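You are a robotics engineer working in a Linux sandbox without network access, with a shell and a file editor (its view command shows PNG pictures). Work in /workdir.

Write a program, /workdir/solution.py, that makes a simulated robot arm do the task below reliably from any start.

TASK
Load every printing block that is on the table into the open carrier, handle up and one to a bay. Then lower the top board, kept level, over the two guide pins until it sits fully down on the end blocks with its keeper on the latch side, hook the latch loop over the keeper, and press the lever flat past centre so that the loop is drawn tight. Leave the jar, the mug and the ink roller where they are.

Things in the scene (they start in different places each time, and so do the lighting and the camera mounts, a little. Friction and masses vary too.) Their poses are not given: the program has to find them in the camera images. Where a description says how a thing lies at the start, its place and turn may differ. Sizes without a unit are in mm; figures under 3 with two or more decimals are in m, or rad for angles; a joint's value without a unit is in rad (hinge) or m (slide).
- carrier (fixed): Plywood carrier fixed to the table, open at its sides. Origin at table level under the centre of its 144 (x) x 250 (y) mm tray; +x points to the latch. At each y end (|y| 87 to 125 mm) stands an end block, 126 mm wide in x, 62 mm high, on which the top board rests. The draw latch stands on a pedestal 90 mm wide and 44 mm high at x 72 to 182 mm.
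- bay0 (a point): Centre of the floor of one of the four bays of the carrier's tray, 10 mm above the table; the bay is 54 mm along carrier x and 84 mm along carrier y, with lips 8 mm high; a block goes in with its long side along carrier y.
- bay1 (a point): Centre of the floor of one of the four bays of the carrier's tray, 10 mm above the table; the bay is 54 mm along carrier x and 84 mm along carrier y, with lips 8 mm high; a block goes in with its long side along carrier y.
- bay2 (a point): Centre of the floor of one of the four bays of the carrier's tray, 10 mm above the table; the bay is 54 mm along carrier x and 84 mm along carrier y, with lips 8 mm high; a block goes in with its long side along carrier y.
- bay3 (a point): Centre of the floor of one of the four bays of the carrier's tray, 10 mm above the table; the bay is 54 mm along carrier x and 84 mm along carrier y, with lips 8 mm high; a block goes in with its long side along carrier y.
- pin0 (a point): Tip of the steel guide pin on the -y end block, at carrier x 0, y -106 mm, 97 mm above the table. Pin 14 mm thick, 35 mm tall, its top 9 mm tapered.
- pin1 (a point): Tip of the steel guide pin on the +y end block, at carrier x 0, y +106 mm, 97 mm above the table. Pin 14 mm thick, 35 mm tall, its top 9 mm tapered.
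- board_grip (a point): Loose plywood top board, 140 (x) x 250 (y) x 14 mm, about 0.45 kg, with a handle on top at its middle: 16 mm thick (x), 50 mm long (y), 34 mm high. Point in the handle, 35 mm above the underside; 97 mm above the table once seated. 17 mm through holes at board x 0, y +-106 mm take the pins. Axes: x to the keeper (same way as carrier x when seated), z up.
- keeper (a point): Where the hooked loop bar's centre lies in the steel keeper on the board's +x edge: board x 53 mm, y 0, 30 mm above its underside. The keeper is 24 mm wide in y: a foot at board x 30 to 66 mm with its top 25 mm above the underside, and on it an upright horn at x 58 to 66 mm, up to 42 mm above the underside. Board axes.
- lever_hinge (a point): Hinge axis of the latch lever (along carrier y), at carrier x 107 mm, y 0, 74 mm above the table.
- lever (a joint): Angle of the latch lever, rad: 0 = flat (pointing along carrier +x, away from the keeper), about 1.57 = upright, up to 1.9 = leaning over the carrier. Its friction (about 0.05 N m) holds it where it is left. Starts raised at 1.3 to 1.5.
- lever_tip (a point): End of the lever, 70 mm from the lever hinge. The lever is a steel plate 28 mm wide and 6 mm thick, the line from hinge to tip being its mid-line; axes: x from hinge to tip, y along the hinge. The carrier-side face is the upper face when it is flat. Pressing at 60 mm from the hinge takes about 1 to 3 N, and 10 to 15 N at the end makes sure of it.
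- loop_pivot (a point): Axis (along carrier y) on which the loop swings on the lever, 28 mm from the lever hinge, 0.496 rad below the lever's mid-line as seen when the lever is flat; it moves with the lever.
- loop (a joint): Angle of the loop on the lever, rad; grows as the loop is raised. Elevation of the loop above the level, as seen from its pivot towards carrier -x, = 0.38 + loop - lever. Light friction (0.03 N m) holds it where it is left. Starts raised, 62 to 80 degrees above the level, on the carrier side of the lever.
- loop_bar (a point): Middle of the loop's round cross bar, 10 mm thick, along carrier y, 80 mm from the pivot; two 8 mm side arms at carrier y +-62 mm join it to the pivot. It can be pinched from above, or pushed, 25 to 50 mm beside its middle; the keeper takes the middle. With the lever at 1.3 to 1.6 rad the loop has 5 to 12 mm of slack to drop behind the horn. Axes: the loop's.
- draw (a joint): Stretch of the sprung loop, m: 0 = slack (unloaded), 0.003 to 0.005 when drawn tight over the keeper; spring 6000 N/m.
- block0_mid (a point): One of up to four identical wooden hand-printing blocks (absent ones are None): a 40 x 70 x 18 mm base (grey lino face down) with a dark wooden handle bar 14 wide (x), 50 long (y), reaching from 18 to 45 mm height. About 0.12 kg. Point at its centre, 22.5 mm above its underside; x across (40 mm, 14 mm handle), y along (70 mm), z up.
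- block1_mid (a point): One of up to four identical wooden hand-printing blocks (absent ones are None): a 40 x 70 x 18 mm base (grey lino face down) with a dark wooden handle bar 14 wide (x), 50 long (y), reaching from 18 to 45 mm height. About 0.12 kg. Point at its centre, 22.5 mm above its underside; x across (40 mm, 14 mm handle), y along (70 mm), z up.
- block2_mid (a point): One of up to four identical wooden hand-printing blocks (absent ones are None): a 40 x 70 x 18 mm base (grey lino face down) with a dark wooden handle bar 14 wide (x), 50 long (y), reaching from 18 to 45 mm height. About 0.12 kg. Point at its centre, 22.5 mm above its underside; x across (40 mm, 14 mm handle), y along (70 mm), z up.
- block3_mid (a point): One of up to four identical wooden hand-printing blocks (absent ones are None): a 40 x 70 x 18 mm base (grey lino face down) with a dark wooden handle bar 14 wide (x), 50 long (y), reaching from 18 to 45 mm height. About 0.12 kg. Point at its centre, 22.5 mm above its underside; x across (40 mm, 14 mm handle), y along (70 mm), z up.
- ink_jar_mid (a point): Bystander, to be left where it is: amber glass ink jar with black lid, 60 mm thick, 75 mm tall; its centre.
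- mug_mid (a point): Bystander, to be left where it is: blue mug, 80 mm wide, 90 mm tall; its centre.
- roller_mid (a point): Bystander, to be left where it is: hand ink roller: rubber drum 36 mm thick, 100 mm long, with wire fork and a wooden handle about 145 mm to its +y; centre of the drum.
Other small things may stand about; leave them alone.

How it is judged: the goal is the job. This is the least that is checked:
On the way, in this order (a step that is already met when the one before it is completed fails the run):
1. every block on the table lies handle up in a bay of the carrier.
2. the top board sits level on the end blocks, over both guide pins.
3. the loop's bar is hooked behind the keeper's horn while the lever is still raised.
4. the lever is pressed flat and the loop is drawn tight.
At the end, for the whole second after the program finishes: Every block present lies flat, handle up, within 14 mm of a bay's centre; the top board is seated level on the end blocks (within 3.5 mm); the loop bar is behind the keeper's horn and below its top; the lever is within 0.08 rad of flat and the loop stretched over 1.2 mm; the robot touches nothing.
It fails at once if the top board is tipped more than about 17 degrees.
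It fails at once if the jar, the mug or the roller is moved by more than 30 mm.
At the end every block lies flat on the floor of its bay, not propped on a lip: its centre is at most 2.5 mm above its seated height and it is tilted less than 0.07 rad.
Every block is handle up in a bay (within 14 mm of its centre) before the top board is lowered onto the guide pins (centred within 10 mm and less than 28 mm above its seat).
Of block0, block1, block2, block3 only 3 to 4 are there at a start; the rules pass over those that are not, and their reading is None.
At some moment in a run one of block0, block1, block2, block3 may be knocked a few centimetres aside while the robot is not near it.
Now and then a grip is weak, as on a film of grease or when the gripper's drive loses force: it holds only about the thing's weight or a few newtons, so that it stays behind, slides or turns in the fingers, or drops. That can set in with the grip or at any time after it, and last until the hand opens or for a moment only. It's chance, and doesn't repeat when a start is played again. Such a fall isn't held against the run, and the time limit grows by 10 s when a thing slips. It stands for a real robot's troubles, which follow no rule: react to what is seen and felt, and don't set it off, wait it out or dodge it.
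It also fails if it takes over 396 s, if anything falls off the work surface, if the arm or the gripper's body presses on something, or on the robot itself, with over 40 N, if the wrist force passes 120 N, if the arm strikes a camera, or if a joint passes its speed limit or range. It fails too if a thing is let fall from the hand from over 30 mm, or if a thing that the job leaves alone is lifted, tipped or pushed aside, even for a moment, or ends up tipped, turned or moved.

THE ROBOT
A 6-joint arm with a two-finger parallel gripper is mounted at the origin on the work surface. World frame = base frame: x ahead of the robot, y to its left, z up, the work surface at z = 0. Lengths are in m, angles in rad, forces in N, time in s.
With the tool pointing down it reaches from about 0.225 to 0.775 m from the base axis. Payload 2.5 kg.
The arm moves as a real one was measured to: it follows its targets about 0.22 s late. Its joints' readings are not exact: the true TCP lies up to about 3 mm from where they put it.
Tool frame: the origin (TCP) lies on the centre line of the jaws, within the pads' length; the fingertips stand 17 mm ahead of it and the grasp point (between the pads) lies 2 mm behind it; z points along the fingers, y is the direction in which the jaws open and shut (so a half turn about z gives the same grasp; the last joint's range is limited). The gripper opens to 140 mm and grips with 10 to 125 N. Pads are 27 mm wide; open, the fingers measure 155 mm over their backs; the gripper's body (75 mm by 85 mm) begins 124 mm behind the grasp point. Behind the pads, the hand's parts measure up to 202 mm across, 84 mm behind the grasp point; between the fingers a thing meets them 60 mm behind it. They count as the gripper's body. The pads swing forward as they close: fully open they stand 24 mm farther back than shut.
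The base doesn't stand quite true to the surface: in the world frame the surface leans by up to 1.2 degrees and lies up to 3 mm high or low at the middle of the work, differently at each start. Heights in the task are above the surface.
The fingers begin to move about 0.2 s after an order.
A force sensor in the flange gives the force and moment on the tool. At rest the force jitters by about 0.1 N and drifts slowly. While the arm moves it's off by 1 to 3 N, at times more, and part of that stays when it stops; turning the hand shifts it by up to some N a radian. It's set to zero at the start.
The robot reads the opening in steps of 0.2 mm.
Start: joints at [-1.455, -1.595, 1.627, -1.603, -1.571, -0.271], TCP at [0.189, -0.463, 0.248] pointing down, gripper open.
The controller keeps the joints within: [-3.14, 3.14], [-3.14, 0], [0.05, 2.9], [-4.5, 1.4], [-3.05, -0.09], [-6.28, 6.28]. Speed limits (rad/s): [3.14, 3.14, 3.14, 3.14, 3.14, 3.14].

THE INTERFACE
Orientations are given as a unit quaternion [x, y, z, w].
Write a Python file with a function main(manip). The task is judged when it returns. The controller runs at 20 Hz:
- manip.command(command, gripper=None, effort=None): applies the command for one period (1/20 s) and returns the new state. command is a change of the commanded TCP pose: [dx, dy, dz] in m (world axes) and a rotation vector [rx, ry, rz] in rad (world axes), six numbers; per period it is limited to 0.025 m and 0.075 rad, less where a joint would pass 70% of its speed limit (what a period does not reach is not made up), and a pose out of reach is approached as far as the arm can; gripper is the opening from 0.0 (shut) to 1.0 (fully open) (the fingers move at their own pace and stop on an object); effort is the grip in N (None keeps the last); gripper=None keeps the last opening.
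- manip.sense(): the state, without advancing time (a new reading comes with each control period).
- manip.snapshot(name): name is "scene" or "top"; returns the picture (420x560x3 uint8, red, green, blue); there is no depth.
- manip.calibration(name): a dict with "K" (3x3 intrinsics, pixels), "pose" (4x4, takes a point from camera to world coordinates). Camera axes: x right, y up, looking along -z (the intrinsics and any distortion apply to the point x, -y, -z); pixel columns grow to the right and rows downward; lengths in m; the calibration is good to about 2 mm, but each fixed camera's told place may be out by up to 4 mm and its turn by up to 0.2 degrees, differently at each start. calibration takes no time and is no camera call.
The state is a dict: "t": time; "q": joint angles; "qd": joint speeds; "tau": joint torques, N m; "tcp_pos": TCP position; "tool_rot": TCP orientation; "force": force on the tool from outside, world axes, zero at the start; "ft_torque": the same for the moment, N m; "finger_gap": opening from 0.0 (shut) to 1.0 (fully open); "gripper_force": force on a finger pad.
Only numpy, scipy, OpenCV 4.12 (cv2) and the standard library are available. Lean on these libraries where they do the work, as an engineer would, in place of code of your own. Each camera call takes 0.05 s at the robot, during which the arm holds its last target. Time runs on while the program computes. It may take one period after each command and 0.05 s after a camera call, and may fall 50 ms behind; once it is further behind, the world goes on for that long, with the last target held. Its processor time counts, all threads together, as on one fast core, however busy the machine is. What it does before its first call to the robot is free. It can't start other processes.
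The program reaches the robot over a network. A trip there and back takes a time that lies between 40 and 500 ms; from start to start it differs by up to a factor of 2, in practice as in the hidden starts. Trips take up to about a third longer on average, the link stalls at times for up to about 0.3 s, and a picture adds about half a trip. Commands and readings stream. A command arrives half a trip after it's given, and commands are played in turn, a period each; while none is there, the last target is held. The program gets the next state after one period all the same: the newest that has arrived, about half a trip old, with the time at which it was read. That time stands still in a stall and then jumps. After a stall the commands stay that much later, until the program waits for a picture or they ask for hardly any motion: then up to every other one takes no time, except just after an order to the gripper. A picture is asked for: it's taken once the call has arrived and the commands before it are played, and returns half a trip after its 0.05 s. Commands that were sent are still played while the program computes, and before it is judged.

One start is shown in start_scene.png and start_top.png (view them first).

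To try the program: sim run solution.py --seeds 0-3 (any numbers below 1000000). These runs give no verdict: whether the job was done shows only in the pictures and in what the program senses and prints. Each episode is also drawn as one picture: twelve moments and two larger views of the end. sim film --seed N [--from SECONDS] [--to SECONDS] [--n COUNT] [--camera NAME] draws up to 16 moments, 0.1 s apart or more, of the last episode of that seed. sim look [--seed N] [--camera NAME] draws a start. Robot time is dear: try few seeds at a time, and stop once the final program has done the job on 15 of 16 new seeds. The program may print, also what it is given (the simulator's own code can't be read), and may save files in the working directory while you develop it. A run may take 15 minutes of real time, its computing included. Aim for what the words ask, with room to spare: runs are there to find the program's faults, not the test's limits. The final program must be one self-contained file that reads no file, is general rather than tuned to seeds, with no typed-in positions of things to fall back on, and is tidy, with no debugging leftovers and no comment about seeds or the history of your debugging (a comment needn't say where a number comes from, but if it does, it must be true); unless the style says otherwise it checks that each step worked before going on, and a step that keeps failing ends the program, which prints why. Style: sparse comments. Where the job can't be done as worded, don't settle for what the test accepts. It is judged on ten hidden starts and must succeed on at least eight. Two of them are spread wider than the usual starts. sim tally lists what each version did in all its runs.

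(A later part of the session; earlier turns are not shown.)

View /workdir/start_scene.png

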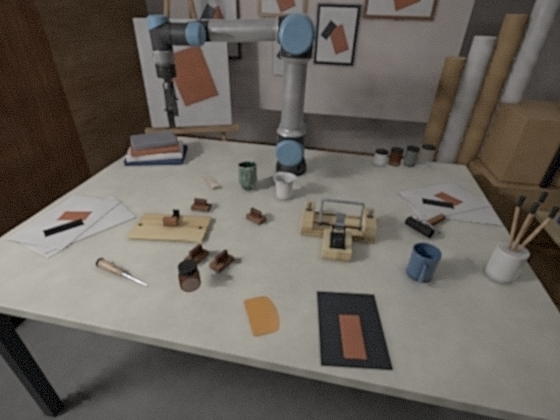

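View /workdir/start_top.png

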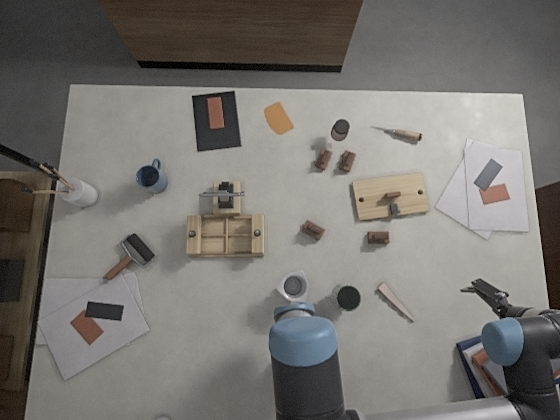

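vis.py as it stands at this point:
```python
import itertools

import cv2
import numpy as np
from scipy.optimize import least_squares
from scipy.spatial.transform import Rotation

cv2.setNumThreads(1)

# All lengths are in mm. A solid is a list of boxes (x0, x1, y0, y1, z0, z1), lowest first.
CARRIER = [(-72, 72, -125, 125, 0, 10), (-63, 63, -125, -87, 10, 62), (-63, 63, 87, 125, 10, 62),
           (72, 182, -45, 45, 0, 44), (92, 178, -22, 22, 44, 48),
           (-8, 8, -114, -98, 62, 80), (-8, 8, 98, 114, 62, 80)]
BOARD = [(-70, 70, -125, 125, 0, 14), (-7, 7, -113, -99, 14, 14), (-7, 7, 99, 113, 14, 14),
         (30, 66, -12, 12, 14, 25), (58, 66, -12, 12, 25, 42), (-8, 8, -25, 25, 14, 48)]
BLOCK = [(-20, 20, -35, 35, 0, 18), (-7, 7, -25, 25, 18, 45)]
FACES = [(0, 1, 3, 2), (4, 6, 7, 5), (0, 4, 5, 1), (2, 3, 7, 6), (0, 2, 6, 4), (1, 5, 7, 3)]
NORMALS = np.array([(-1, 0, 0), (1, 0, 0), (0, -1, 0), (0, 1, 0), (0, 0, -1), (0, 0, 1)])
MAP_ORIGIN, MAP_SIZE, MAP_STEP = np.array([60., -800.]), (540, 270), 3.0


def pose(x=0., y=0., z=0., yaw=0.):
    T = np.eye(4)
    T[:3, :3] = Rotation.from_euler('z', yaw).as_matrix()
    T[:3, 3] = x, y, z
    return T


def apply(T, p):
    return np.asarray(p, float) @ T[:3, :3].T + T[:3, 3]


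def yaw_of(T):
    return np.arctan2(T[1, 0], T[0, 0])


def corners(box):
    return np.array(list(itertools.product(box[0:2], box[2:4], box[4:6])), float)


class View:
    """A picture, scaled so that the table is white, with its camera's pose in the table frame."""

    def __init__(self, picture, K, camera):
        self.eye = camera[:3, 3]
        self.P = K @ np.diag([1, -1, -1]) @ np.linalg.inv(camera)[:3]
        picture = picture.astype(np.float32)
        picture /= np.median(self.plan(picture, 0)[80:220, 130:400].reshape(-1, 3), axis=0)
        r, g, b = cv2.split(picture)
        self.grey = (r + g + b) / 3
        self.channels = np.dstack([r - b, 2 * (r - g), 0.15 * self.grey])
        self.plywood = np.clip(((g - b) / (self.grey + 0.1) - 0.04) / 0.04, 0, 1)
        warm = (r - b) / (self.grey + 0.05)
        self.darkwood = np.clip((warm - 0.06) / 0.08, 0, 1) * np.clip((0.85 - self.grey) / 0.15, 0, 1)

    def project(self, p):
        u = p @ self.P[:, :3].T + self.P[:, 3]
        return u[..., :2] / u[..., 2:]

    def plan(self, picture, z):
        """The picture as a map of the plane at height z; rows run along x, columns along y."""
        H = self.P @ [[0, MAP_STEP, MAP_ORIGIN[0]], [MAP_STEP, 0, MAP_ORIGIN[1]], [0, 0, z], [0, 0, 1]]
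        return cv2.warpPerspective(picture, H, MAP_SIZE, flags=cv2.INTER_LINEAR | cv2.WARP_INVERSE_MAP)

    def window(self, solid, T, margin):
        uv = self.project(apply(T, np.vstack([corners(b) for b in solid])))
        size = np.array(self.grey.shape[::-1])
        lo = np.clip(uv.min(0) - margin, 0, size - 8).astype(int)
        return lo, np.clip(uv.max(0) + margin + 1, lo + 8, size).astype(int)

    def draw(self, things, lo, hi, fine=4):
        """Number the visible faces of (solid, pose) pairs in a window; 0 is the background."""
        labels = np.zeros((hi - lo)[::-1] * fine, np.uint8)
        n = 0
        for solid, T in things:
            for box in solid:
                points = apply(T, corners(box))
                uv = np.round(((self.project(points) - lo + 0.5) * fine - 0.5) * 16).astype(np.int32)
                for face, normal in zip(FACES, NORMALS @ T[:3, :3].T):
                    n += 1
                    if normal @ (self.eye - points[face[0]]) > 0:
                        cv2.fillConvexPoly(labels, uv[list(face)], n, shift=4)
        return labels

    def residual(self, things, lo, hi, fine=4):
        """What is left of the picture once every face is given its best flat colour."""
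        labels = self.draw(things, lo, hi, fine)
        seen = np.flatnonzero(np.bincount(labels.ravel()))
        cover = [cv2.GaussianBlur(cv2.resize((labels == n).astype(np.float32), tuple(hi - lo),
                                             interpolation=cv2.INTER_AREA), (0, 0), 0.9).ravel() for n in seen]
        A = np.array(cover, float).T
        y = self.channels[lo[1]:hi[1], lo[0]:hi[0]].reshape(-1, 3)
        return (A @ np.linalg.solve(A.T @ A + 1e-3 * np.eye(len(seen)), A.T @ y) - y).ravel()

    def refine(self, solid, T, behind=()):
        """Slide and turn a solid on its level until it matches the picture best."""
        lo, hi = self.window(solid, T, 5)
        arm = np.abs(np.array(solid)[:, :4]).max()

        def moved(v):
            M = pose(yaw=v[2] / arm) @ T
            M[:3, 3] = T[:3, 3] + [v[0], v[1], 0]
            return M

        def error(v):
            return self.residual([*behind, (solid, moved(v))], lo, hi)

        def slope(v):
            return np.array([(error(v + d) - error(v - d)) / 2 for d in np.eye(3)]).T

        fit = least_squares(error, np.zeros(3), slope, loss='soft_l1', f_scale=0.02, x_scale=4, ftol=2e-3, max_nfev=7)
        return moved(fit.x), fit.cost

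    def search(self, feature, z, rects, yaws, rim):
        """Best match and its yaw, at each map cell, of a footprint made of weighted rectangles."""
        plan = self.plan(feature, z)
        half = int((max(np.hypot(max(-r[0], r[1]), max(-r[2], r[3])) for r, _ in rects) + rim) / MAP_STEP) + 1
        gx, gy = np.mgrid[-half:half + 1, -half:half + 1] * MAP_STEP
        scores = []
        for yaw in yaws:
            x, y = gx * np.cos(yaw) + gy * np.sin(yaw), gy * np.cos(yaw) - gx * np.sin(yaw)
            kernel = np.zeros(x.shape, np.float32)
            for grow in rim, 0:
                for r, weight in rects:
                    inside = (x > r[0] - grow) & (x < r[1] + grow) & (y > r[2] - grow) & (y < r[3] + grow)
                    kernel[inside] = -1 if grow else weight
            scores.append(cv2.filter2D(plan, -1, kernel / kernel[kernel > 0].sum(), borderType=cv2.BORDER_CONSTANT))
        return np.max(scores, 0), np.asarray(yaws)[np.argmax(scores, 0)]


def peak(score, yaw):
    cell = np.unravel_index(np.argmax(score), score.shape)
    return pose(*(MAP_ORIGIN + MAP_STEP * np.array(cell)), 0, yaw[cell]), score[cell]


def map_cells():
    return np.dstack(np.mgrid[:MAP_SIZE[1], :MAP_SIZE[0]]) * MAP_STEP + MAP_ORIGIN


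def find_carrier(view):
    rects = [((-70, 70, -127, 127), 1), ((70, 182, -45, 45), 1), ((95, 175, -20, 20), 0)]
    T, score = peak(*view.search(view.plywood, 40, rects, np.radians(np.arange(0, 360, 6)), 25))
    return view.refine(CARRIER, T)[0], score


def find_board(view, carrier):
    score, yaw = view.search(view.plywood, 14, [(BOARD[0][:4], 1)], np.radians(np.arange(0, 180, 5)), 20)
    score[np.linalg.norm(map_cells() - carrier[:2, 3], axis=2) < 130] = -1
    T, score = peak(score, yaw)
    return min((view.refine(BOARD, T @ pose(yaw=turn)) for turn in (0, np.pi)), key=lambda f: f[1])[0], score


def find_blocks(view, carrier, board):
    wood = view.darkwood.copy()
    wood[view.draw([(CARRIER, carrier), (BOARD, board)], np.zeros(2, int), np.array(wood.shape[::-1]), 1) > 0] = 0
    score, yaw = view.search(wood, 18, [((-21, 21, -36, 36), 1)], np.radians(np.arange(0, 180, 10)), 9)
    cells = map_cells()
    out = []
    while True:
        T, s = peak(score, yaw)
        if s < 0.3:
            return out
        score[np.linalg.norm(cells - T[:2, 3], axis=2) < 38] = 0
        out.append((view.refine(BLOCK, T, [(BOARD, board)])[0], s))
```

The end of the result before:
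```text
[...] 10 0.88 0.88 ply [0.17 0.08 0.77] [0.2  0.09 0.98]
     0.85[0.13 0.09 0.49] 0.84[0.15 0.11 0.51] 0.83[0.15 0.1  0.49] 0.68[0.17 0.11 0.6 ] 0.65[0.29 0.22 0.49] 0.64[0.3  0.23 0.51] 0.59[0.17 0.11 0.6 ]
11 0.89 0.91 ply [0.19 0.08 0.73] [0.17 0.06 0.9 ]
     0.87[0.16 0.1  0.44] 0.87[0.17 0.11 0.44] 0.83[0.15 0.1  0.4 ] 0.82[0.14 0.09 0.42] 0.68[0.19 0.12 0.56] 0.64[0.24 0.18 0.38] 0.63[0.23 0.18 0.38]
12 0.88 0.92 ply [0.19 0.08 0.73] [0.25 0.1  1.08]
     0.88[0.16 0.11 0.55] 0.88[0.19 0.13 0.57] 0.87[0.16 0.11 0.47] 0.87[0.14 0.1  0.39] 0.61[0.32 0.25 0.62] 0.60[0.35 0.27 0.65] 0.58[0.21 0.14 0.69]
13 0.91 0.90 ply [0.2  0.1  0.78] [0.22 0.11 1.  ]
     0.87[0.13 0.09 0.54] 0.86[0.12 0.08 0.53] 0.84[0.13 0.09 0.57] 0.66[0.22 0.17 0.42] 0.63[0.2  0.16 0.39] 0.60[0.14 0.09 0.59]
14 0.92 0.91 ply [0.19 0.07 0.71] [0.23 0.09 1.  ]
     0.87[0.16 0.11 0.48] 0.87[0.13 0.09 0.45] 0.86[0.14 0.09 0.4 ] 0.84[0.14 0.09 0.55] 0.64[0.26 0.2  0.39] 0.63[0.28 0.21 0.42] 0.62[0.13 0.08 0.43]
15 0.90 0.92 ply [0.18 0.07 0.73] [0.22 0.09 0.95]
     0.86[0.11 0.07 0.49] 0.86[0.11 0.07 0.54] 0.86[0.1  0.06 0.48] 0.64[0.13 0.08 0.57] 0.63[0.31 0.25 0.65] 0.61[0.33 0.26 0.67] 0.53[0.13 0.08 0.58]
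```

```bash
cd /workdir; python3 - <<'E'
s=open('vis.py').read()
s=s[:s.index('def find_blocks')]
s+='''def find_blocks(view, carrier, board):
    wood = view.darkwood * ~view.mask([(CARRIER, carrier), (BOARD, board)])
    score, yaw = view.search(wood, 18, [((-21, 21, -36, 36), 1)], np.radians(np.arange(0, 180, 10)), 9)
    cells = map_cells()
    score[np.linalg.norm(cells, axis=2) > 790] = 0
    found, tint = [], None
    while len(found) < 4:
        T, s = peak(score, yaw)
        if s < 0.55:
            break
        score[np.linalg.norm(cells - T[:2, 3], axis=2) < 38] = 0
        T = view.refine(BLOCK, T, [(BOARD, board)])[0]
        inside = view.mask([(BLOCK, T)])
        colour = np.median(view.channels[inside, 0])
        tint = tint or colour
        if wood[inside].mean() > 0.8 and colour < 1.45 * tint:
            found.append(T)
    return found
'''
s=s.replace('''    def residual(''','''    def mask(self, things):
        size = np.array(self.grey.shape[::-1])
        return self.draw(things, np.zeros(2, int), size, 3)[1::3, 1::3] > 0

    def residual(''').replace("        warm = (r - b)","        self.warm = warm = (r - b)")
open('vis.py','w').write(s)
E
cat > ctl.py <<'E'


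class Failure(Exception):
    pass


TCP_IN_HAND = np.array([[0, -1, 0, 0], [-1, 0, 0, 0], [0, 0, -1, 17], [0, 0, 0, 1.]])
DOWN = np.array([0, 0, -1.])


def split(T):
    """Position, tilt (a rotation vector) and yaw of a pose."""
    x, y, z, w = Rotation.from_matrix(T[:3, :3]).as_quat(canonical=True)
    yaw = 2 * np.arctan2(z, w)
    tilt = Rotation.from_matrix(T[:3, :3] @ pose(yaw=-yaw)[:3, :3]).as_rotvec()
    return np.r_[T[:3, 3], tilt, yaw]


def join(v):
    T = pose(*v[:3], v[6])
    T[:3, :3] = Rotation.from_rotvec(v[3:6]).as_matrix() @ T[:3, :3]
    return T


def at_height(T, z):
    T = T.copy()
    T[2, 3] = z
    return T


def facing(T, yaw=0.):
    """Of a grasp and its half turn, the one nearer to the yaw."""
    return T if np.cos(yaw_of(T) - yaw) >= 0 else T @ pose(yaw=np.pi)


class Arm:
    """Moves the hand in the table frame. Hand frame: origin between the shut fingertips, jaws along x, z up."""

    def __init__(self, manip):
        self.manip = manip
        self.table = np.eye(4)
        self.state = manip.sense()
        self.sent = self.tcp()

    def tcp(self):
        T = pose(*self.state['tcp_pos'] * 1000)
        T[:3, :3] = Rotation.from_quat(self.state['tool_rot']).as_matrix()
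        return T

    def hand(self, tcp):
        return np.linalg.inv(self.table) @ tcp @ np.linalg.inv(TCP_IN_HAND)

    @property
    def target(self):
        return self.hand(self.sent)

    @property
    def position(self):
        return self.hand(self.tcp())[:3, 3]

    @property
    def force(self):
        return self.state['force'] @ self.table[:3, :3]

    @property
    def gap(self):
        return self.state['finger_gap'] * 140

    def step(self, T=None, gap=None, effort=None):
        tcp = self.sent if T is None else self.table @ T @ TCP_IN_HAND
        turn = Rotation.from_matrix(tcp[:3, :3] @ self.sent[:3, :3].T).as_rotvec()
        self.state = self.manip.command(np.r_[(tcp - self.sent)[:3, 3] / 1000, turn],
                                        None if gap is None else gap / 140, effort)
        self.sent = tcp

    def wait(self, seconds):
        for _ in range(round(seconds * 20)):
            self.step()

    def move(self, T, speed=400., gap=None, effort=None):
        a, b = split(self.target), split(T)
        turn = np.linalg.norm(b[3:6] - a[3:6]) + abs(b[6] - a[6])
        seconds = np.pi / 2 * max(np.hypot(np.linalg.norm(b[:3] - a[:3]) / speed, turn / 1.3),
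                                  np.sqrt(np.linalg.norm(b[:3] - a[:3]) / 700), 0.1)
        for k, u in enumerate(np.linspace(0, np.pi, int(seconds * 20) + 2)[1:]):
            self.step(join(a + (b - a) * (1 - np.cos(u)) / 2), *((gap, effort) if k == 0 else ()))

    def settle(self):
        """Wait for the readings to catch up with the commands."""
        for _ in range(60):
            if np.linalg.norm(self.position - self.target[:3, 3]) < 0.4:
                return
            self.step()

    def drain(self):
        """Wait for a reading that was taken after all commands so far were played."""
        self.manip.snapshot('top')
        self.wait(0.1)

    def grip(self, gap, effort=None):
        """Work the fingers and wait until they have moved and come to rest."""
        gaps = [self.gap]
        self.step(gap=gap, effort=effort)
        times = [self.state['t']]
        for _ in range(60):
            self.step()
            if self.state['t'] > times[-1]:
                times.append(self.state['t'])
                gaps.append(self.gap)
            if len(gaps) > 4 and np.ptp(gaps[-4:]) < 0.5 and (abs(gaps[-1] - gaps[0]) > 2 or abs(gaps[-1] - gap) < 1):
                break
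        return self.gap

    def feel(self, direction, distance, limit=5., lead=2.):
        """Creep until the hand meets something; returns where, or None.

        The target never runs more than `lead` ahead of the last reading, which bounds the force whatever the lag.
        """
        self.settle()
        start, rest, done = self.target, self.force, 0.
        for _ in range(int(40 * distance / lead) + 60):
            reached = (self.position - start[:3, 3]) @ direction
            push = (rest - self.force) @ direction
            if push > limit:
                contact = start[:3, 3] + direction * (reached - push / 150)
                self.step(pose(*direction * reached) @ start)
                return contact
            if reached > distance - 0.2:
                break
            done = max(done, min(done + lead / 8, reached + lead, distance))
            self.step(pose(*direction * done) @ start)
        return None


BAYS = [(30, 45), (30, -45), (-30, 45), (-30, -45)]
BAY_FLOOR, SEAT, PIN_Y = 10, 62, 106
BLOCK_GRIP, BOARD_GRIP = 24, 21
HINGE = np.array([107., 74.])
CLEAR = 205


class Job:
    def __init__(self, manip):
        self.manip = manip
        self.arm = Arm(manip)
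        self.park = self.arm.target
        self.lens = {name: manip.calibration(name) for name in ('top', 'scene')}
        self.shift = {name: np.eye(4) for name in self.lens}

    def say(self, *words):
        print('%5.1f s:' % self.arm.state['t'], *words)

    def view(self, name, picture=None):
        camera = np.array(self.lens[name]['pose'])
        camera[:3, 3] *= 1000
        picture = self.manip.snapshot(name) if picture is None else picture
        return View(picture, self.lens[name]['K'], self.shift[name] @ np.linalg.inv(self.arm.table) @ camera)

    def travel(self, T, gap=None):
        """Go up, across above everything, and down to T."""
        arm = self.arm
        if arm.target[2, 3] < CLEAR - 1:
            arm.move(at_height(arm.target, CLEAR))
        arm.move(at_height(T, max(CLEAR, T[2, 3])), 450, gap)
        if T[2, 3] < CLEAR:
            arm.move(T)

    def stand_back(self):
        self.travel(self.park)
        self.arm.wait(0.3)

    def survey(self):
        pictures = {name: self.manip.snapshot(name) for name in self.lens}
        top = self.view('top', pictures['top'])
        carrier, carrier_score = find_carrier(top)
        board, board_score = find_board(top, carrier)
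        if min(carrier_score, board_score) < 0.6:
            raise Failure('the carrier or the board is not in sight')
        self.level(carrier, board)
        top = self.view('top', pictures['top'])
        seen = top.refine(CARRIER, carrier)[0]
        self.carrier = self.locate_pins(seen)
        self.shift['top'] = pose(*(self.carrier - seen)[:3, 3])
        self.say('carrier', split(self.carrier)[[0, 1, 6]], 'seen', (split(seen) - split(self.carrier))[[0, 1, 6]])
        top = self.view('top', pictures['top'])
        self.board = top.refine(BOARD, self.shift['top'] @ board)[0]
        self.count = len(find_blocks(top, self.carrier, self.board))
        self.say(self.count, 'blocks')

    def level(self, carrier, board):
        """Touch the end blocks and the board to find the plane of the table."""
        arm = self.arm
        rows, heights = [], []
        board = facing(board)
        for T, margin, z in ((carrier @ pose(35, PIN_Y), 13, SEAT), (carrier @ pose(-45, -PIN_Y), 7, SEAT),
                             (board @ pose(52, 60), 10, 14), (board @ pose(-52, -60), 6, 14)):
            above = at_height(T, z + margin)
            if not rows:
                self.travel(above, gap=0)
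            else:
                arm.move(at_height(arm.target, 120 if z == SEAT or arm.target[2, 3] > 40 else 70))
                arm.move(at_height(T, arm.target[2, 3]))
                arm.move(above)
            contact = arm.feel(DOWN, 2 * margin + 4)
            if contact is None:
                raise Failure('nothing to touch where the camera shows the carrier or the board')
            x, y, height = apply(arm.table, contact)
            self.say('touch', x, y, height - z, 'unexpected', contact[2] - z)
            rows.append([x, y, 1])
            heights.append(height - z)
            prior = np.array([[10, 0, 0], [0, 10, 0]])
            a, b, c = np.linalg.lstsq(np.vstack([rows, prior]), np.r_[heights, 0, 0], rcond=None)[0]
            arm.table = join(np.array([0, 0, c, b, -a, 0, 0]))
        self.say('plane', a, b, c, np.array(rows) @ [a, b, c] - heights)

    def caliper(self, T, spread):
        """Offset of a pin along the jaws, from touching it with each finger in turn."""
        arm = self.arm
        opening = 4 * spread + 18
        arm.move(at_height(arm.target, 112))
        arm.move(at_height(T @ pose(spread), 112), gap=opening)
        flanks = []
        for side in 1, -1:
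            arm.move(at_height(T @ pose(side * spread), 72))
            arm.settle()
            gap = arm.grip(0, 10)
            if gap < 8:
                raise Failure('a guide pin is not where the camera shows it')
            flanks.append((arm.position - T[:3, 3]) @ T[:3, 0] - side * gap / 2)
            arm.step(gap=opening)
            arm.wait(0.5)
        self.say('caliper', flanks, np.diff(flanks))
        return T @ pose(np.mean(flanks))

    def locate_pins(self, seen):
        first = self.caliper(seen @ pose(0, -PIN_Y), 11)
        first = self.caliper(first @ pose(yaw=np.pi / 2), 11) @ pose(yaw=-np.pi / 2)
        second = self.caliper(first @ pose(0, 2 * PIN_Y), 5)
        dx, dy, _ = (second - first)[:3, 3]
        return pose(*(first + second)[:2, 3] / 2, 0, np.arctan2(-dx, dy))

    def load_blocks(self):
        arm = self.arm
        free = list(BAYS)
        for _ in range(8):
            self.stand_back()
            top = self.view('top')
            scene = self.view('scene')
            blocks = find_blocks(top, self.carrier, self.board)
            if not blocks or not free:
                return
            T = facing(min(blocks, key=lambda T: np.linalg.norm((T - self.carrier)[:2, 3])))
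            self.travel(at_height(T, 90), gap=36)
            now = self.view('scene')
            near = cv2.dilate(scene.mask([(BLOCK, T)]).astype(np.uint8), np.ones((5, 5))) > 0
            a, b = (np.clip(cv2.GaussianBlur(v.warm, (0, 0), 1)[near], 0, None) for v in (scene, now))
            change = np.abs(a - b).sum() / (a + b).sum()
            self.say('change', change, len(blocks))
            if change > 0.25:
                continue
            arm.move(at_height(T, BLOCK_GRIP), 150)
            arm.settle()
            self.say('grip', arm.grip(0, 25), arm.state['gripper_force'])
            x, y = free[0]
            arm.move(at_height(T, 135))
            arm.move(self.carrier @ pose(x, -170, 135))
            arm.move(self.carrier @ pose(x, y * 0.9, 135))
            if arm.gap < 8:
                self.say('lost')
                continue
            arm.move(self.carrier @ pose(x, y * 0.9, BLOCK_GRIP + 22), 200)
            arm.move(self.carrier @ pose(x, y, BLOCK_GRIP + 21))
            contact = arm.feel(DOWN, 12.5, 4, 2.5)
            self.say('placed', None if contact is None else contact[2] - BLOCK_GRIP - BAY_FLOOR, arm.gap)
            arm.grip(30)
            free.pop(0)

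    def fit_board(self):
        arm = self.arm
        T = self.view('top').refine(BOARD, self.board)[0]
        along = T @ pose(yaw=-np.sign(yaw_of(T)) * np.pi / 2)
        self.travel(at_height(along, 70), gap=76)
        arm.move(at_height(along, 28), 150)
        arm.settle()
        self.say('along', arm.grip(0, 25))
        arm.grip(70)
        arm.move(at_height(along, 60))
        arm.move(at_height(T, 60), gap=34)
        arm.move(at_height(T, BOARD_GRIP), 150)
        arm.settle()
        rest = arm.force
        self.say('across', arm.grip(0, 60))
        arm.move(at_height(T, BOARD_GRIP + 120), 200)
        turned = self.carrier.copy()
        turned[:3, 3] = arm.target[:3, 3]
        arm.move(turned)
        self.view('top')
        self.say('weight', arm.force - rest, arm.gap)
        arm.move(self.carrier @ pose(0, -260, BOARD_GRIP + 120), 300)
        arm.move(self.carrier @ pose(0, 0, BOARD_GRIP + 120), 300)
        self.view('scene')
        arm.move(self.carrier @ pose(0, 0, BOARD_GRIP + 101), 100)
        contact = arm.feel(DOWN, 42, 8, 2.5)
        self.say('seat', None if contact is None else contact[2] - BOARD_GRIP - SEAT, arm.gap, arm.force - rest)
        arm.grip(34)

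    def latch(self):
        arm, C = self.arm, self.carrier
        self.stand_back()
        self.view('top'), self.view('scene')
        pivot = HINGE + 28 * np.array([np.cos(1.4 - 0.496), np.sin(1.4 - 0.496)])

        def bar(e):
            return C @ pose(pivot[0] - 80 * np.cos(e), -37, pivot[1] + 80 * np.sin(e) - 9)

        self.travel(bar(1.2), gap=56)
        arm.settle()
        self.say('bar', arm.grip(0, 10))
        for e in np.linspace(1.2, -0.06, 70):
            arm.step(bar(e))
        arm.settle()
        arm.wait(0.3)
        self.view('scene')
        contact = arm.feel(C[:3, 0], 11, 12, 2.)
        self.say('horn', None if contact is None else apply(np.linalg.inv(C), contact))
        arm.grip(26)
        self.stand_back()
        self.view('top'), self.view('scene')

        def finger(a):
            x, z = HINGE + 58 * np.array([np.cos(a), np.sin(a)]) + 3 * np.array([-np.sin(a), np.cos(a)])
            return C @ pose(x - 7.5, 0, z)

        self.travel(finger(1.6), gap=0)
        for a in np.linspace(1.6, 0.12, 90):
            arm.step(finger(a))
        contact = arm.feel(DOWN, 12, 10, 1.)
        self.say('lever', None if contact is None else apply(np.linalg.inv(C), contact))
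        self.stand_back()
        self.view('top'), self.view('scene')


def main(manip):
    job = Job(manip)
    try:
        job.survey()
        job.load_blocks()
        job.fit_board()
        job.latch()
    except Failure as why:
        print('Stopped:', why)
E
cat > wrap.py <<'E'


_main=main
def main(m):
    import pickle,time,traceback
    np.set_printoptions(precision=3,suppress=True)
    rec={'log':[],'pics':[],'cal':{c:m.calibration(c) for c in('top','scene')}}
    jobs=[]
    _init=Job.__init__
    def init(s,mm): jobs.append(s);_init(s,mm)
    Job.__init__=init
    class W:
        def __getattr__(s,n): return getattr(m,n)
        def command(s,c,g=None,e=None):
            st=m.command(c,g,e);rec['log'].append((np.array(c),g,e,st));return st
        def snapshot(s,n):
            p=m.snapshot(n);rec['pics'].append((m.sense()['t'],n,p));return p
    try:_main(W())
    except Exception: print(traceback.format_exc())
    j=jobs[0];rec.update(table=j.arm.table,shift=j.shift,carrier=getattr(j,'carrier',None),board=getattr(j,'board',None))
    n='/workdir/data/r%d.pk'%(time.time_ns()//10**6%10**8);pickle.dump(rec,open(n,'wb'));print(n)
E
cat vis.py ctl.py wrap.py > dev.py; time sim run dev.py --seeds 0
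```

```text
seed 0: ran (225.39 s, 2.87 s of it while the program computed)
  peaks (forces smoothed over 0.04 s; joint_speed as a share of its limit): {'wrist_N': 32.72, 'joint_speed': 0.48}
  printed:
      9.0 s: touch 583.6652140410503 359.3807057415158 7.597575267835609 unexpected 7.597575267835609
     15.1 s: touch 479.53902363100235 158.13027351666497 5.247599429350345 unexpected -2.349975838494778
     22.7 s: touch 518.5707887778898 -206.0645059421642 1.0037200941629507 unexpected -1.0928320694181988
     27.9 s: touch 432.11222748433926 -339.24005172201856 -0.4174282330270458 unexpected 0.13195529606814915
     27.9 s: plane -0.00046458080147823775 0.011584123328832213 3.672261038211569 [-0.033  0.034  0.041 -0.041]
     36.0 s: caliper [np.float64(-9.048733849657753), np.float64(3.062261020744229)] [12.111]
     43.7 s: caliper [np.float64(-5.308179165086454), np.float64(6.325211754491665)] [11.633]
     51.4 s: caliper [np.float64(-6.936366591936364), np.float64(4.936302976196914)] [11.873]
     51.4 s: carrier [532.074 258.451  -0.111] seen [ 3.411 -0.908 -0.005]
     51.4 s: 4 blocks
     59.8 s: change 0.15710646 4
     62.7 s: grip 12.71 25.930988788604736
     70.4 s: placed 0.1395221931868207 12.71
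     79.5 s: change 0.121581465 3
     82.7 s: grip 12.71 26.100003719329834
     90.8 s: placed 0.06302443779523514 12.71
     99.5 s: change 0.19197336 2
    102.5 s: grip 12.71 25.43889820575714
    109.8 s: placed 0.11073515214174279 12.864999999999998
    118.6 s: change 0.08283809 1
    121.5 s: grip 12.71 26.126784682273865
    127.5 s: placed 6.144028517288326 12.245000000000001
    139.7 s: along 48.669999999999995
    144.9 s: across 13.485
    149.3 s: weight [11.086 14.097 -6.633] 13.485
    165.2 s: seat 0.3692290890677157 13.485 [ 6.025 14.449  6.045]
    176.3 s: bar 8.99
    190.5 s: horn [ 54.147 -37.     82.205]
    218.7 s: lever [156.724   0.     76.88 ]
    /workdir/data/r22563516.pk
seed 0 drawn, picture: /workdir/pics/film_18_0.png
1 run

real	4m38.938s
user	0m0.030s
sys	0m0.004s
```

View /workdir/pics/film_18_0.png

```bash
cd /workdir; cat > rec.py <<'E'
import pickle,sys,numpy as np,cv2
exec(open('/workdir/vis.py').read()+open('/workdir/ctl.py').read())
np.set_printoptions(precision=2,suppress=True,linewidth=200)
def save(n,im): cv2.imwrite('/workdir/pics/'+n+'.png',np.clip(im,0,255).astype(np.uint8)[...,::-1])
def load(n): return pickle.load(open('/workdir/data/r%s.pk'%n,'rb'))
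def view(r,k):
    t,n,p=r['pics'][k];cam=r['cal'][n]['pose'].copy();cam[:3,3]*=1000
    return View(p,r['cal'][n]['K'],r['shift'][n]@np.linalg.inv(r['table'])@cam)
def crop(r,k,P,R=50,s=4,things=None):
    v=view(r,k);u=v.project(np.array(P,float)).astype(int);u=np.clip(u,R,[560-R,420-R]);lo,hi=u-R,u+R
    o=cv2.resize(r['pics'][k][2][lo[1]:hi[1],lo[0]:hi[0]].astype(np.float32),None,fx=s,fy=s,interpolation=cv2.INTER_CUBIC)*1.3
    if things:
        L=v.draw(things,lo,hi,s);e=(L!=np.roll(L,1,0))|(L!=np.roll(L,1,1));o[e]=o[e]*.5+np.array([0,255,0])*.5
    o=np.clip(o,0,255).astype(np.uint8);cv2.putText(o,'%d %.0f'%(k,r['pics'][k][0]),(3,15),0,.5,(255,0,0));return o
def sheet(ims,n=4):
    ims=ims+[ims[0]*0]*(-len(ims)%n);save('z',np.vstack([np.hstack(ims[i:i+n]) for i in range(0,len(ims),n)]))
def trace(r,t0,t1,k=2,F=None):
    F=r['carrier'] if F is None else F;M=np.linalg.inv(r['table']@F)
    for c,g,e,s in [l for l in r['log'] if t0<=l[3]['t']<=t1][::k]:
        print('%.2f'%s['t'],apply(M,s['tcp_pos']*1000)-[0,0,17],M[:3,:3]@s['force'],M[:3,:3]@s['ft_torque'],'%.1f %.1f'%(s['finger_gap']*140,s['gripper_force']))
E
python3 -c "
from rec import *
r=load(22563516);C=r['carrier'];n=len(r['pics'])
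sheet([crop(r,k,apply(C,[40,0,60]),52,4) for k in range(n-12,n)])
trace(r,124,128,3);print();trace(r,176,191,8);print();trace(r,203,219,8)"
```

View /workdir/pics/z.png

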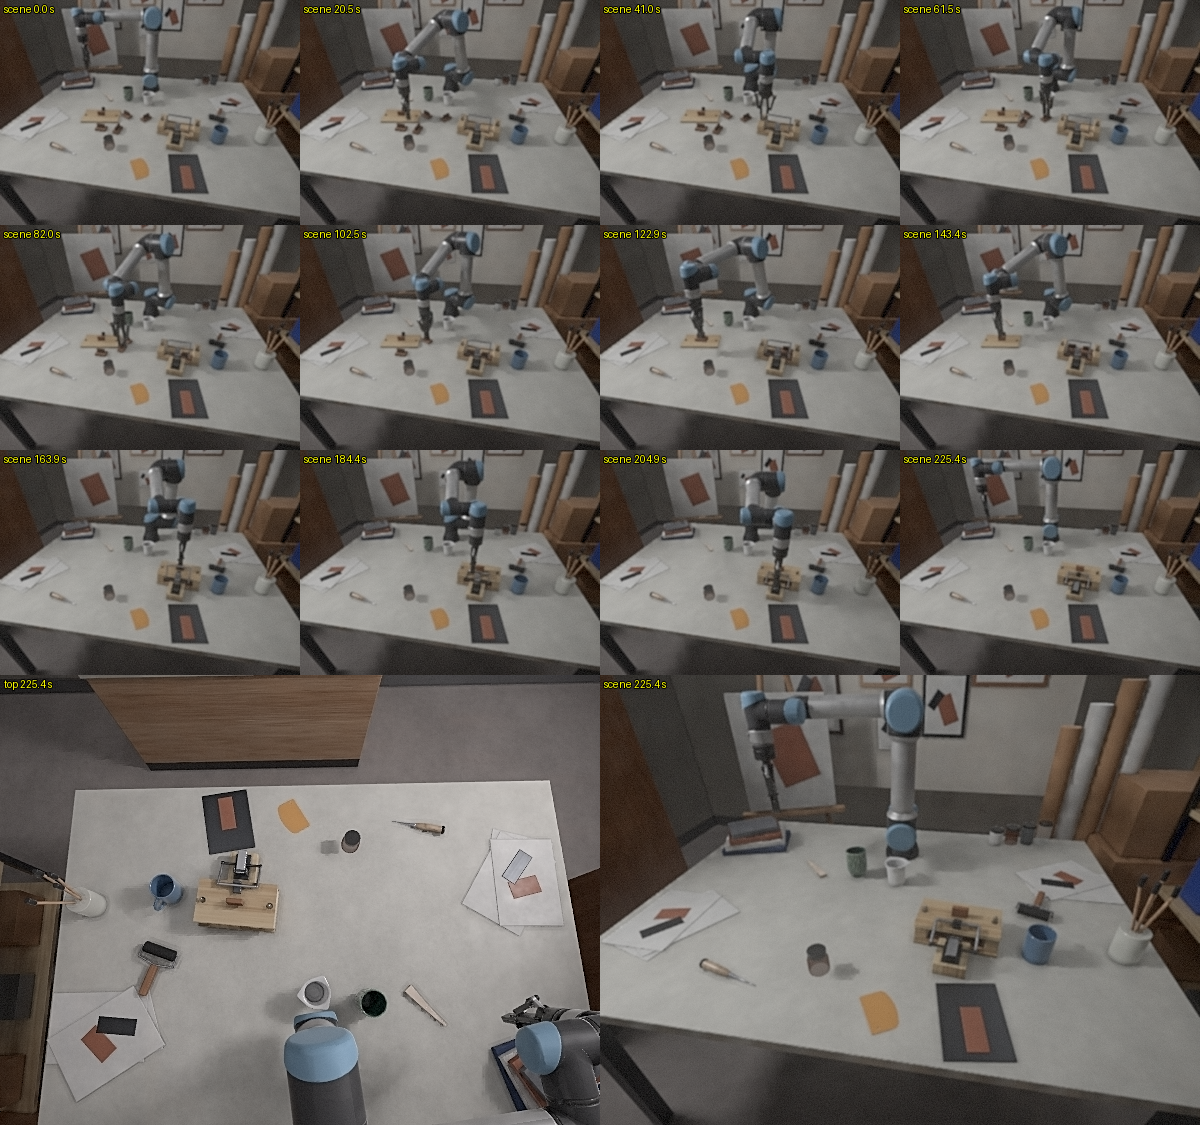

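```text
124.00 [ -24.6  -179.23  135.05] [ 3.7  -0.35 -2.25] [ 0.02 -0.07  0.  ] 12.2 32.0
124.13 [ -28.21 -167.26  134.93] [ 3.45 -2.11 -2.4 ] [-0.2 -0.1  0. ] 12.2 32.0
124.31 [ -29.13 -137.97  134.97] [ 4.84 -1.01 -2.45] [-0.18 -0.15  0.  ] 12.2 32.0
124.47 [-28.99 -99.31 135.07] [ 4.8  -1.1  -1.28] [-0.03 -0.17 -0.  ] 12.2 32.0
124.59 [-29.16 -70.66 135.05] [ 4.33 -0.65 -1.72] [ 0.11 -0.15 -0.01] 12.2 32.0
124.75 [-29.67 -49.52 134.17] [ 3.91 -0.07 -1.61] [ 0.09 -0.14  0.  ] 12.2 32.0
124.92 [-29.74 -42.58 124.11] [ 4.26 -1.   -1.39] [-0.02 -0.15 -0.  ] 12.2 32.0
125.06 [-29.59 -40.99 104.44] [ 4.22 -1.13 -0.19] [-0.04 -0.15  0.  ] 12.2 32.0
125.18 [-29.58 -40.58  82.91] [ 3.99 -1.62 -1.14] [-0.06 -0.16 -0.  ] 12.2 32.0
125.36 [-29.96 -40.55  58.33] [ 4.11 -0.86 -2.15] [-0.04 -0.18  0.  ] 12.2 32.0
125.49 [-30.12 -41.49  49.8 ] [ 4.57 -0.74 -1.68] [-0.02 -0.17  0.  ] 12.2 32.0
125.62 [-30.13 -43.49  46.49] [ 4.06 -1.14 -1.42] [-0.08 -0.15  0.  ] 12.2 32.0
125.78 [-30.13 -44.59  45.29] [ 4.4  -0.85 -1.04] [-0.06 -0.16 -0.01] 12.2 32.0
125.87 [-30.13 -44.83  45.04] [ 4.3  -1.03 -1.33] [-0.06 -0.15  0.  ] 12.2 32.0
126.08 [-30.13 -45.    44.88] [ 4.09 -1.23 -1.15] [-0.07 -0.15  0.  ] 12.2 32.0
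126.27 [-30.13 -45.02  44.86] [ 4.28 -1.37 -1.41] [-0.07 -0.14 -0.  ] 12.2 32.0
126.41 [-30.13 -45.02  44.72] [ 4.09 -1.08 -1.46] [-0.06 -0.14 -0.  ] 12.2 32.0
126.50 [-30.13 -45.02  44.38] [ 4.49 -1.34 -1.34] [-0.06 -0.15  0.  ] 12.2 32.0
126.68 [-30.13 -45.03  43.39] [ 4.09 -1.22 -1.06] [-0.06 -0.15 -0.  ] 12.2 32.0
126.83 [-30.14 -45.03  42.65] [ 4.26 -1.14 -1.31] [-0.06 -0.16  0.  ] 12.2 32.0
126.95 [-30.14 -45.03  42.21] [ 4.   -1.19 -1.37] [-0.05 -0.15 -0.  ] 12.2 32.0
127.17 [-30.13 -45.03  41.36] [ 4.07 -1.24 -1.18] [-0.05 -0.15  0.  ] 12.2 32.0
127.31 [-30.14 -45.03  40.6 ] [ 4.12 -1.08 -1.48] [-0.05 -0.15  0.01] 12.2 32.0
127.42 [-30.12 -45.    40.19] [ 3.55 -1.48  0.83] [-0.02  0.12 -0.02] 12.2 32.2
127.60 [-30.  -44.9  40. ] [ 0.15 -1.96 10.47] [-0.39  1.35 -0.04] 12.2 33.1
127.73 [-29.93 -44.87  39.89] [-4.09 -3.32 20.18] [-0.91  2.85 -0.03] 12.2 34.1
127.90 [-29.84 -44.84  39.78] [-8.9  -4.99 31.11] [-1.51  4.55 -0.04] 12.2 35.1

176.03 [ 95.3  -37.01 161.55] [ 3.81 -1.14 -0.22] [-0.06 -0.14  0.01] 31.6 0.0
176.38 [ 95.28 -36.97 161.6 ] [ 3.47 -1.21  0.56] [-0.04 -0.03  0.05] 9.0 13.8
176.82 [ 95.04 -36.98 161.5 ] [ 4.2  -1.06  0.96] [-0.02 -0.14  0.06] 9.0 13.8
177.22 [ 87.46 -37.03 158.14] [ 4.93 -1.59  2.63] [-0.22 -0.56  0.05] 9.0 13.9
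177.63 [ 77.58 -36.97 151.85] [ 6.26 -0.44  0.66] [ 0.06 -1.01  0.04] 9.0 13.8
177.94 [ 70.58 -36.98 146.21] [ 5.07 -0.84  2.11] [-0.11 -0.53  0.05] 9.0 13.9
178.41 [ 61.79 -36.95 136.8 ] [ 5.64 -1.1   1.73] [-0.02 -0.57  0.06] 9.0 13.9
178.81 [ 55.52 -36.93 127.48] [ 4.93 -0.55  1.32] [ 0.04 -0.62  0.06] 9.0 13.9
179.22 [ 50.32 -36.91 116.77] [ 5.65 -0.89  2.81] [ 0.08 -0.69  0.06] 9.0 13.9
179.61 [ 46.9  -36.9  105.91] [ 5.24 -0.26  1.86] [ 0.14 -0.68  0.06] 9.0 14.0
180.01 [ 45.03 -36.87  94.4 ] [ 5.79 -0.86  2.59] [ 0.16 -0.68  0.06] 9.0 14.1
180.43 [ 44.66 -36.87  83.76] [ 5.68 -0.51  2.19] [ 0.19 -0.61  0.06] 9.0 14.3
180.83 [ 44.71 -36.87  82.53] [ 4.88 -0.78  1.93] [ 0.16 -0.56  0.06] 9.0 14.4
181.24 [ 44.7  -36.87  82.49] [ 5.02 -0.77  1.94] [ 0.15 -0.55  0.06] 9.0 14.4
181.57 [ 44.71 -36.87  82.49] [ 4.99 -0.74  2.13] [ 0.16 -0.55  0.06] 9.0 14.4
182.03 [ 44.71 -36.87  82.49] [ 4.75 -0.67  2.21] [ 0.17 -0.56  0.06] 9.0 14.4
182.44 [ 44.7  -36.86  82.49] [ 4.8  -0.81  1.9 ] [ 0.16 -0.56  0.06] 9.0 14.4
182.82 [ 44.7  -36.86  82.49] [ 4.93 -0.77  1.92] [ 0.16 -0.56  0.06] 9.0 14.4
183.78 [ 44.71 -36.87  82.49] [ 4.69 -0.88  2.02] [ 0.17 -0.55  0.07] 9.0 14.4
184.18 [ 44.7  -36.87  82.49] [ 4.72 -0.81  1.96] [ 0.17 -0.55  0.06] 9.0 14.4
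184.49 [ 44.7  -36.86  82.49] [ 4.91 -0.7   1.88] [ 0.17 -0.55  0.06] 9.0 14.4
184.92 [ 44.71 -36.87  82.5 ] [ 4.84 -0.72  1.75] [ 0.16 -0.55  0.06] 9.0 14.4
185.35 [ 44.71 -36.87  82.5 ] [ 4.69 -1.11  2.12] [ 0.16 -0.55  0.05] 9.0 14.4
185.78 [ 45.05 -36.94  82.38] [ 2.34 -1.45  1.78] [-0.07  0.16  0.06] 9.0 14.4
186.18 [ 46.44 -36.96  82.22] [ 2.52 -0.84  0.95] [-0.08  0.35  0.07] 9.0 14.3
186.54 [ 47.44 -36.96  82.13] [ 1.98 -1.18  0.77] [-0.1   0.56  0.07] 9.0 14.3
186.83 [ 48.21 -36.97  82.04] [ 1.92 -1.12  0.67] [-0.12  0.72  0.09] 9.0 14.2
187.39 [ 49.31 -36.99  81.91] [ 0.32 -1.23  0.06] [-0.15  1.08  0.09] 9.0 14.2
187.78 [ 50.17 -37.    81.83] [-0.41 -1.32 -0.21] [-0.23  1.48  0.09] 9.0 14.2
188.09 [ 50.68 -37.01  81.82] [-1.49 -1.67  0.43] [-0.31  1.8   0.09] 9.0 14.3
188.53 [ 51.57 -37.02  81.85] [-2.35 -2.28  1.04] [-0.37  2.06  0.1 ] 9.0 14.4
188.96 [ 52.27 -37.02  81.89] [-2.79 -2.41  1.42] [-0.41  2.2   0.11] 9.0 14.4
189.35 [ 52.86 -37.03  81.92] [-3.22 -2.1   2.51] [-0.45  2.41  0.1 ] 9.0 14.4
189.73 [ 53.48 -37.03  81.94] [-5.49 -2.41  3.54] [-0.57  3.01  0.11] 9.0 14.6
190.19 [ 54.13 -37.04  81.98] [-7.1  -3.08  5.96] [-0.76  3.6   0.12] 9.0 14.7
190.58 [ 54.28 -37.04  81.99] [-7.23 -3.33  5.79] [-0.8   3.73  0.12] 9.0 14.8
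190.98 [ 54.05 -36.98  82.03] [-3.26 -2.35  3.25] [-0.47  2.38  0.1 ] 9.0 14.5

203.03 [140.31  -0.   115.27] [ 3.1  -1.52  1.07] [-0.13  0.12  0.01] -0.0 0.7
203.42 [145.33   0.   109.7 ] [ 3.16 -1.37  2.3 ] [-0.19  0.2  -0.  ] -0.0 1.1
203.85 [150.    -0.01 102.8 ] [ 3.25 -1.8   2.61] [-0.19  0.15 -0.  ] -0.0 1.2
204.22 [153.21  -0.01  96.28] [ 3.76 -1.87  2.43] [-0.18 -0.02 -0.01] -0.0 0.9
204.63 [155.75  -0.02  88.78] [ 4.64 -1.6   1.72] [-0.13 -0.23 -0.  ] 0.0 0.6
204.79 [156.42  -0.03  85.92] [ 5.21 -1.38  0.93] [-0.1  -0.35  0.  ] 0.0 0.4
205.43 [156.8   -0.02  84.02] [ 3.96 -1.73  0.87] [-0.11 -0.28 -0.  ] 0.0 0.3
205.79 [156.81  -0.01  83.65] [ 4.14 -1.51  0.75] [-0.09 -0.31 -0.  ] 0.0 0.2
206.24 [156.8   -0.01  83.06] [ 4.5  -1.68  0.43] [-0.08 -0.31 -0.  ] 0.0 0.2
206.62 [156.79  -0.    82.57] [ 4.78 -1.66  0.63] [-0.07 -0.3  -0.  ] 0.0 0.2
207.05 [156.77   0.    81.93] [ 4.29 -1.44  0.56] [-0.06 -0.27  0.  ] 0.0 0.2
207.38 [156.75  -0.01  81.37] [ 4.36 -1.15  0.16] [-0.05 -0.25 -0.01] 0.0 0.1
207.85 [156.74   0.    80.66] [ 4.56 -1.23  0.91] [-0.05 -0.23  0.01] 0.0 0.1
208.23 [156.72   0.    80.  ] [ 4.52 -0.86  0.8 ] [-0.05 -0.22 -0.  ] 0.0 0.1
208.64 [156.72   0.    79.36] [ 4.52 -1.25  1.  ] [-0.05 -0.2   0.  ] 0.0 0.1
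209.00 [156.7   -0.    78.71] [ 4.42 -1.    0.34] [-0.06 -0.16  0.  ] 0.0 0.0
209.45 [156.7   -0.    78.02] [ 4.16 -0.89  0.78] [-0.05 -0.16 -0.  ] 0.0 0.0
209.83 [156.7   -0.    77.41] [ 4.25 -1.06  0.33] [-0.05 -0.15 -0.  ] 0.0 0.0
210.22 [156.73   0.01  76.99] [ 2.54 -1.3   4.05] [-0.24  0.45  0.  ] 0.0 2.0
210.65 [156.78   0.03  76.87] [ 0.98 -2.25  8.42] [-0.46  1.07  0.01] 0.0 4.1
211.01 [156.79   0.04  76.84] [ 0.24 -2.33  9.41] [-0.52  1.26  0.01] 0.0 4.7
211.39 [156.8    0.04  76.83] [-0.03 -2.2   9.85] [-0.55  1.34  0.01] 0.0 5.0
211.75 [156.8    0.04  76.82] [-0.15 -2.44 10.4 ] [-0.56  1.38  0.01] 0.0 5.1
212.23 [156.8    0.04  76.81] [-0.15 -2.57 10.48] [-0.56  1.38  0.02] 0.0 5.1
212.65 [156.8    0.04  76.82] [-0.27 -2.57 10.38] [-0.57  1.39  0.02] 0.0 5.2
212.95 [156.8    0.04  76.81] [-0.12 -2.36 10.59] [-0.57  1.39  0.01] 0.0 5.2
213.35 [156.8    0.04  76.81] [-0.33 -2.56 10.44] [-0.56  1.39  0.01] 0.0 5.2
213.85 [156.8    0.04  76.82] [-0.15 -2.57 10.51] [-0.57  1.4   0.01] 0.0 5.2
214.23 [156.8    0.04  76.82] [ 0.03 -2.57 10.27] [-0.56  1.4   0.02] 0.0 5.2
214.63 [156.8    0.04  76.82] [-0.32 -2.58 10.58] [-0.56  1.4   0.01] 0.0 5.2
214.95 [156.8    0.04  76.81] [ 0.03 -2.41 10.6 ] [-0.57  1.4   0.01] 0.0 5.2
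215.41 [156.8    0.05  76.81] [-0.03 -2.25 10.55] [-0.57  1.4   0.02] 0.0 5.2
215.84 [156.8    0.04  76.81] [-0.14 -2.46 10.6 ] [-0.57  1.41  0.01] 0.0 5.2
216.22 [156.8    0.04  76.8 ] [-0.19 -2.51 10.47] [-0.58  1.41  0.01] 0.0 5.2
216.65 [156.8    0.04  76.81] [-0.01 -2.63 10.44] [-0.57  1.4   0.01] 0.0 5.2
216.97 [156.8    0.04  76.81] [-0.02 -2.58 10.63] [-0.57  1.4   0.02] 0.0 5.2
217.43 [156.81   0.04  76.82] [-0.38 -2.27 10.53] [-0.57  1.4   0.01] 0.0 5.2
217.82 [156.8    0.04  76.8 ] [-0.28 -2.51 10.49] [-0.56  1.39  0.01] 0.0 5.2
218.24 [156.8    0.04  76.81] [-0.12 -2.27 10.64] [-0.57  1.4   0.01] 0.0 5.2
218.62 [156.8    0.04  76.81] [-0.08 -2.48 10.88] [-0.57  1.41  0.02] 0.0 5.2
219.00 [156.8    0.04  76.81] [-0.5  -2.51 10.55] [-0.57  1.41  0.01] 0.0 5.2
```

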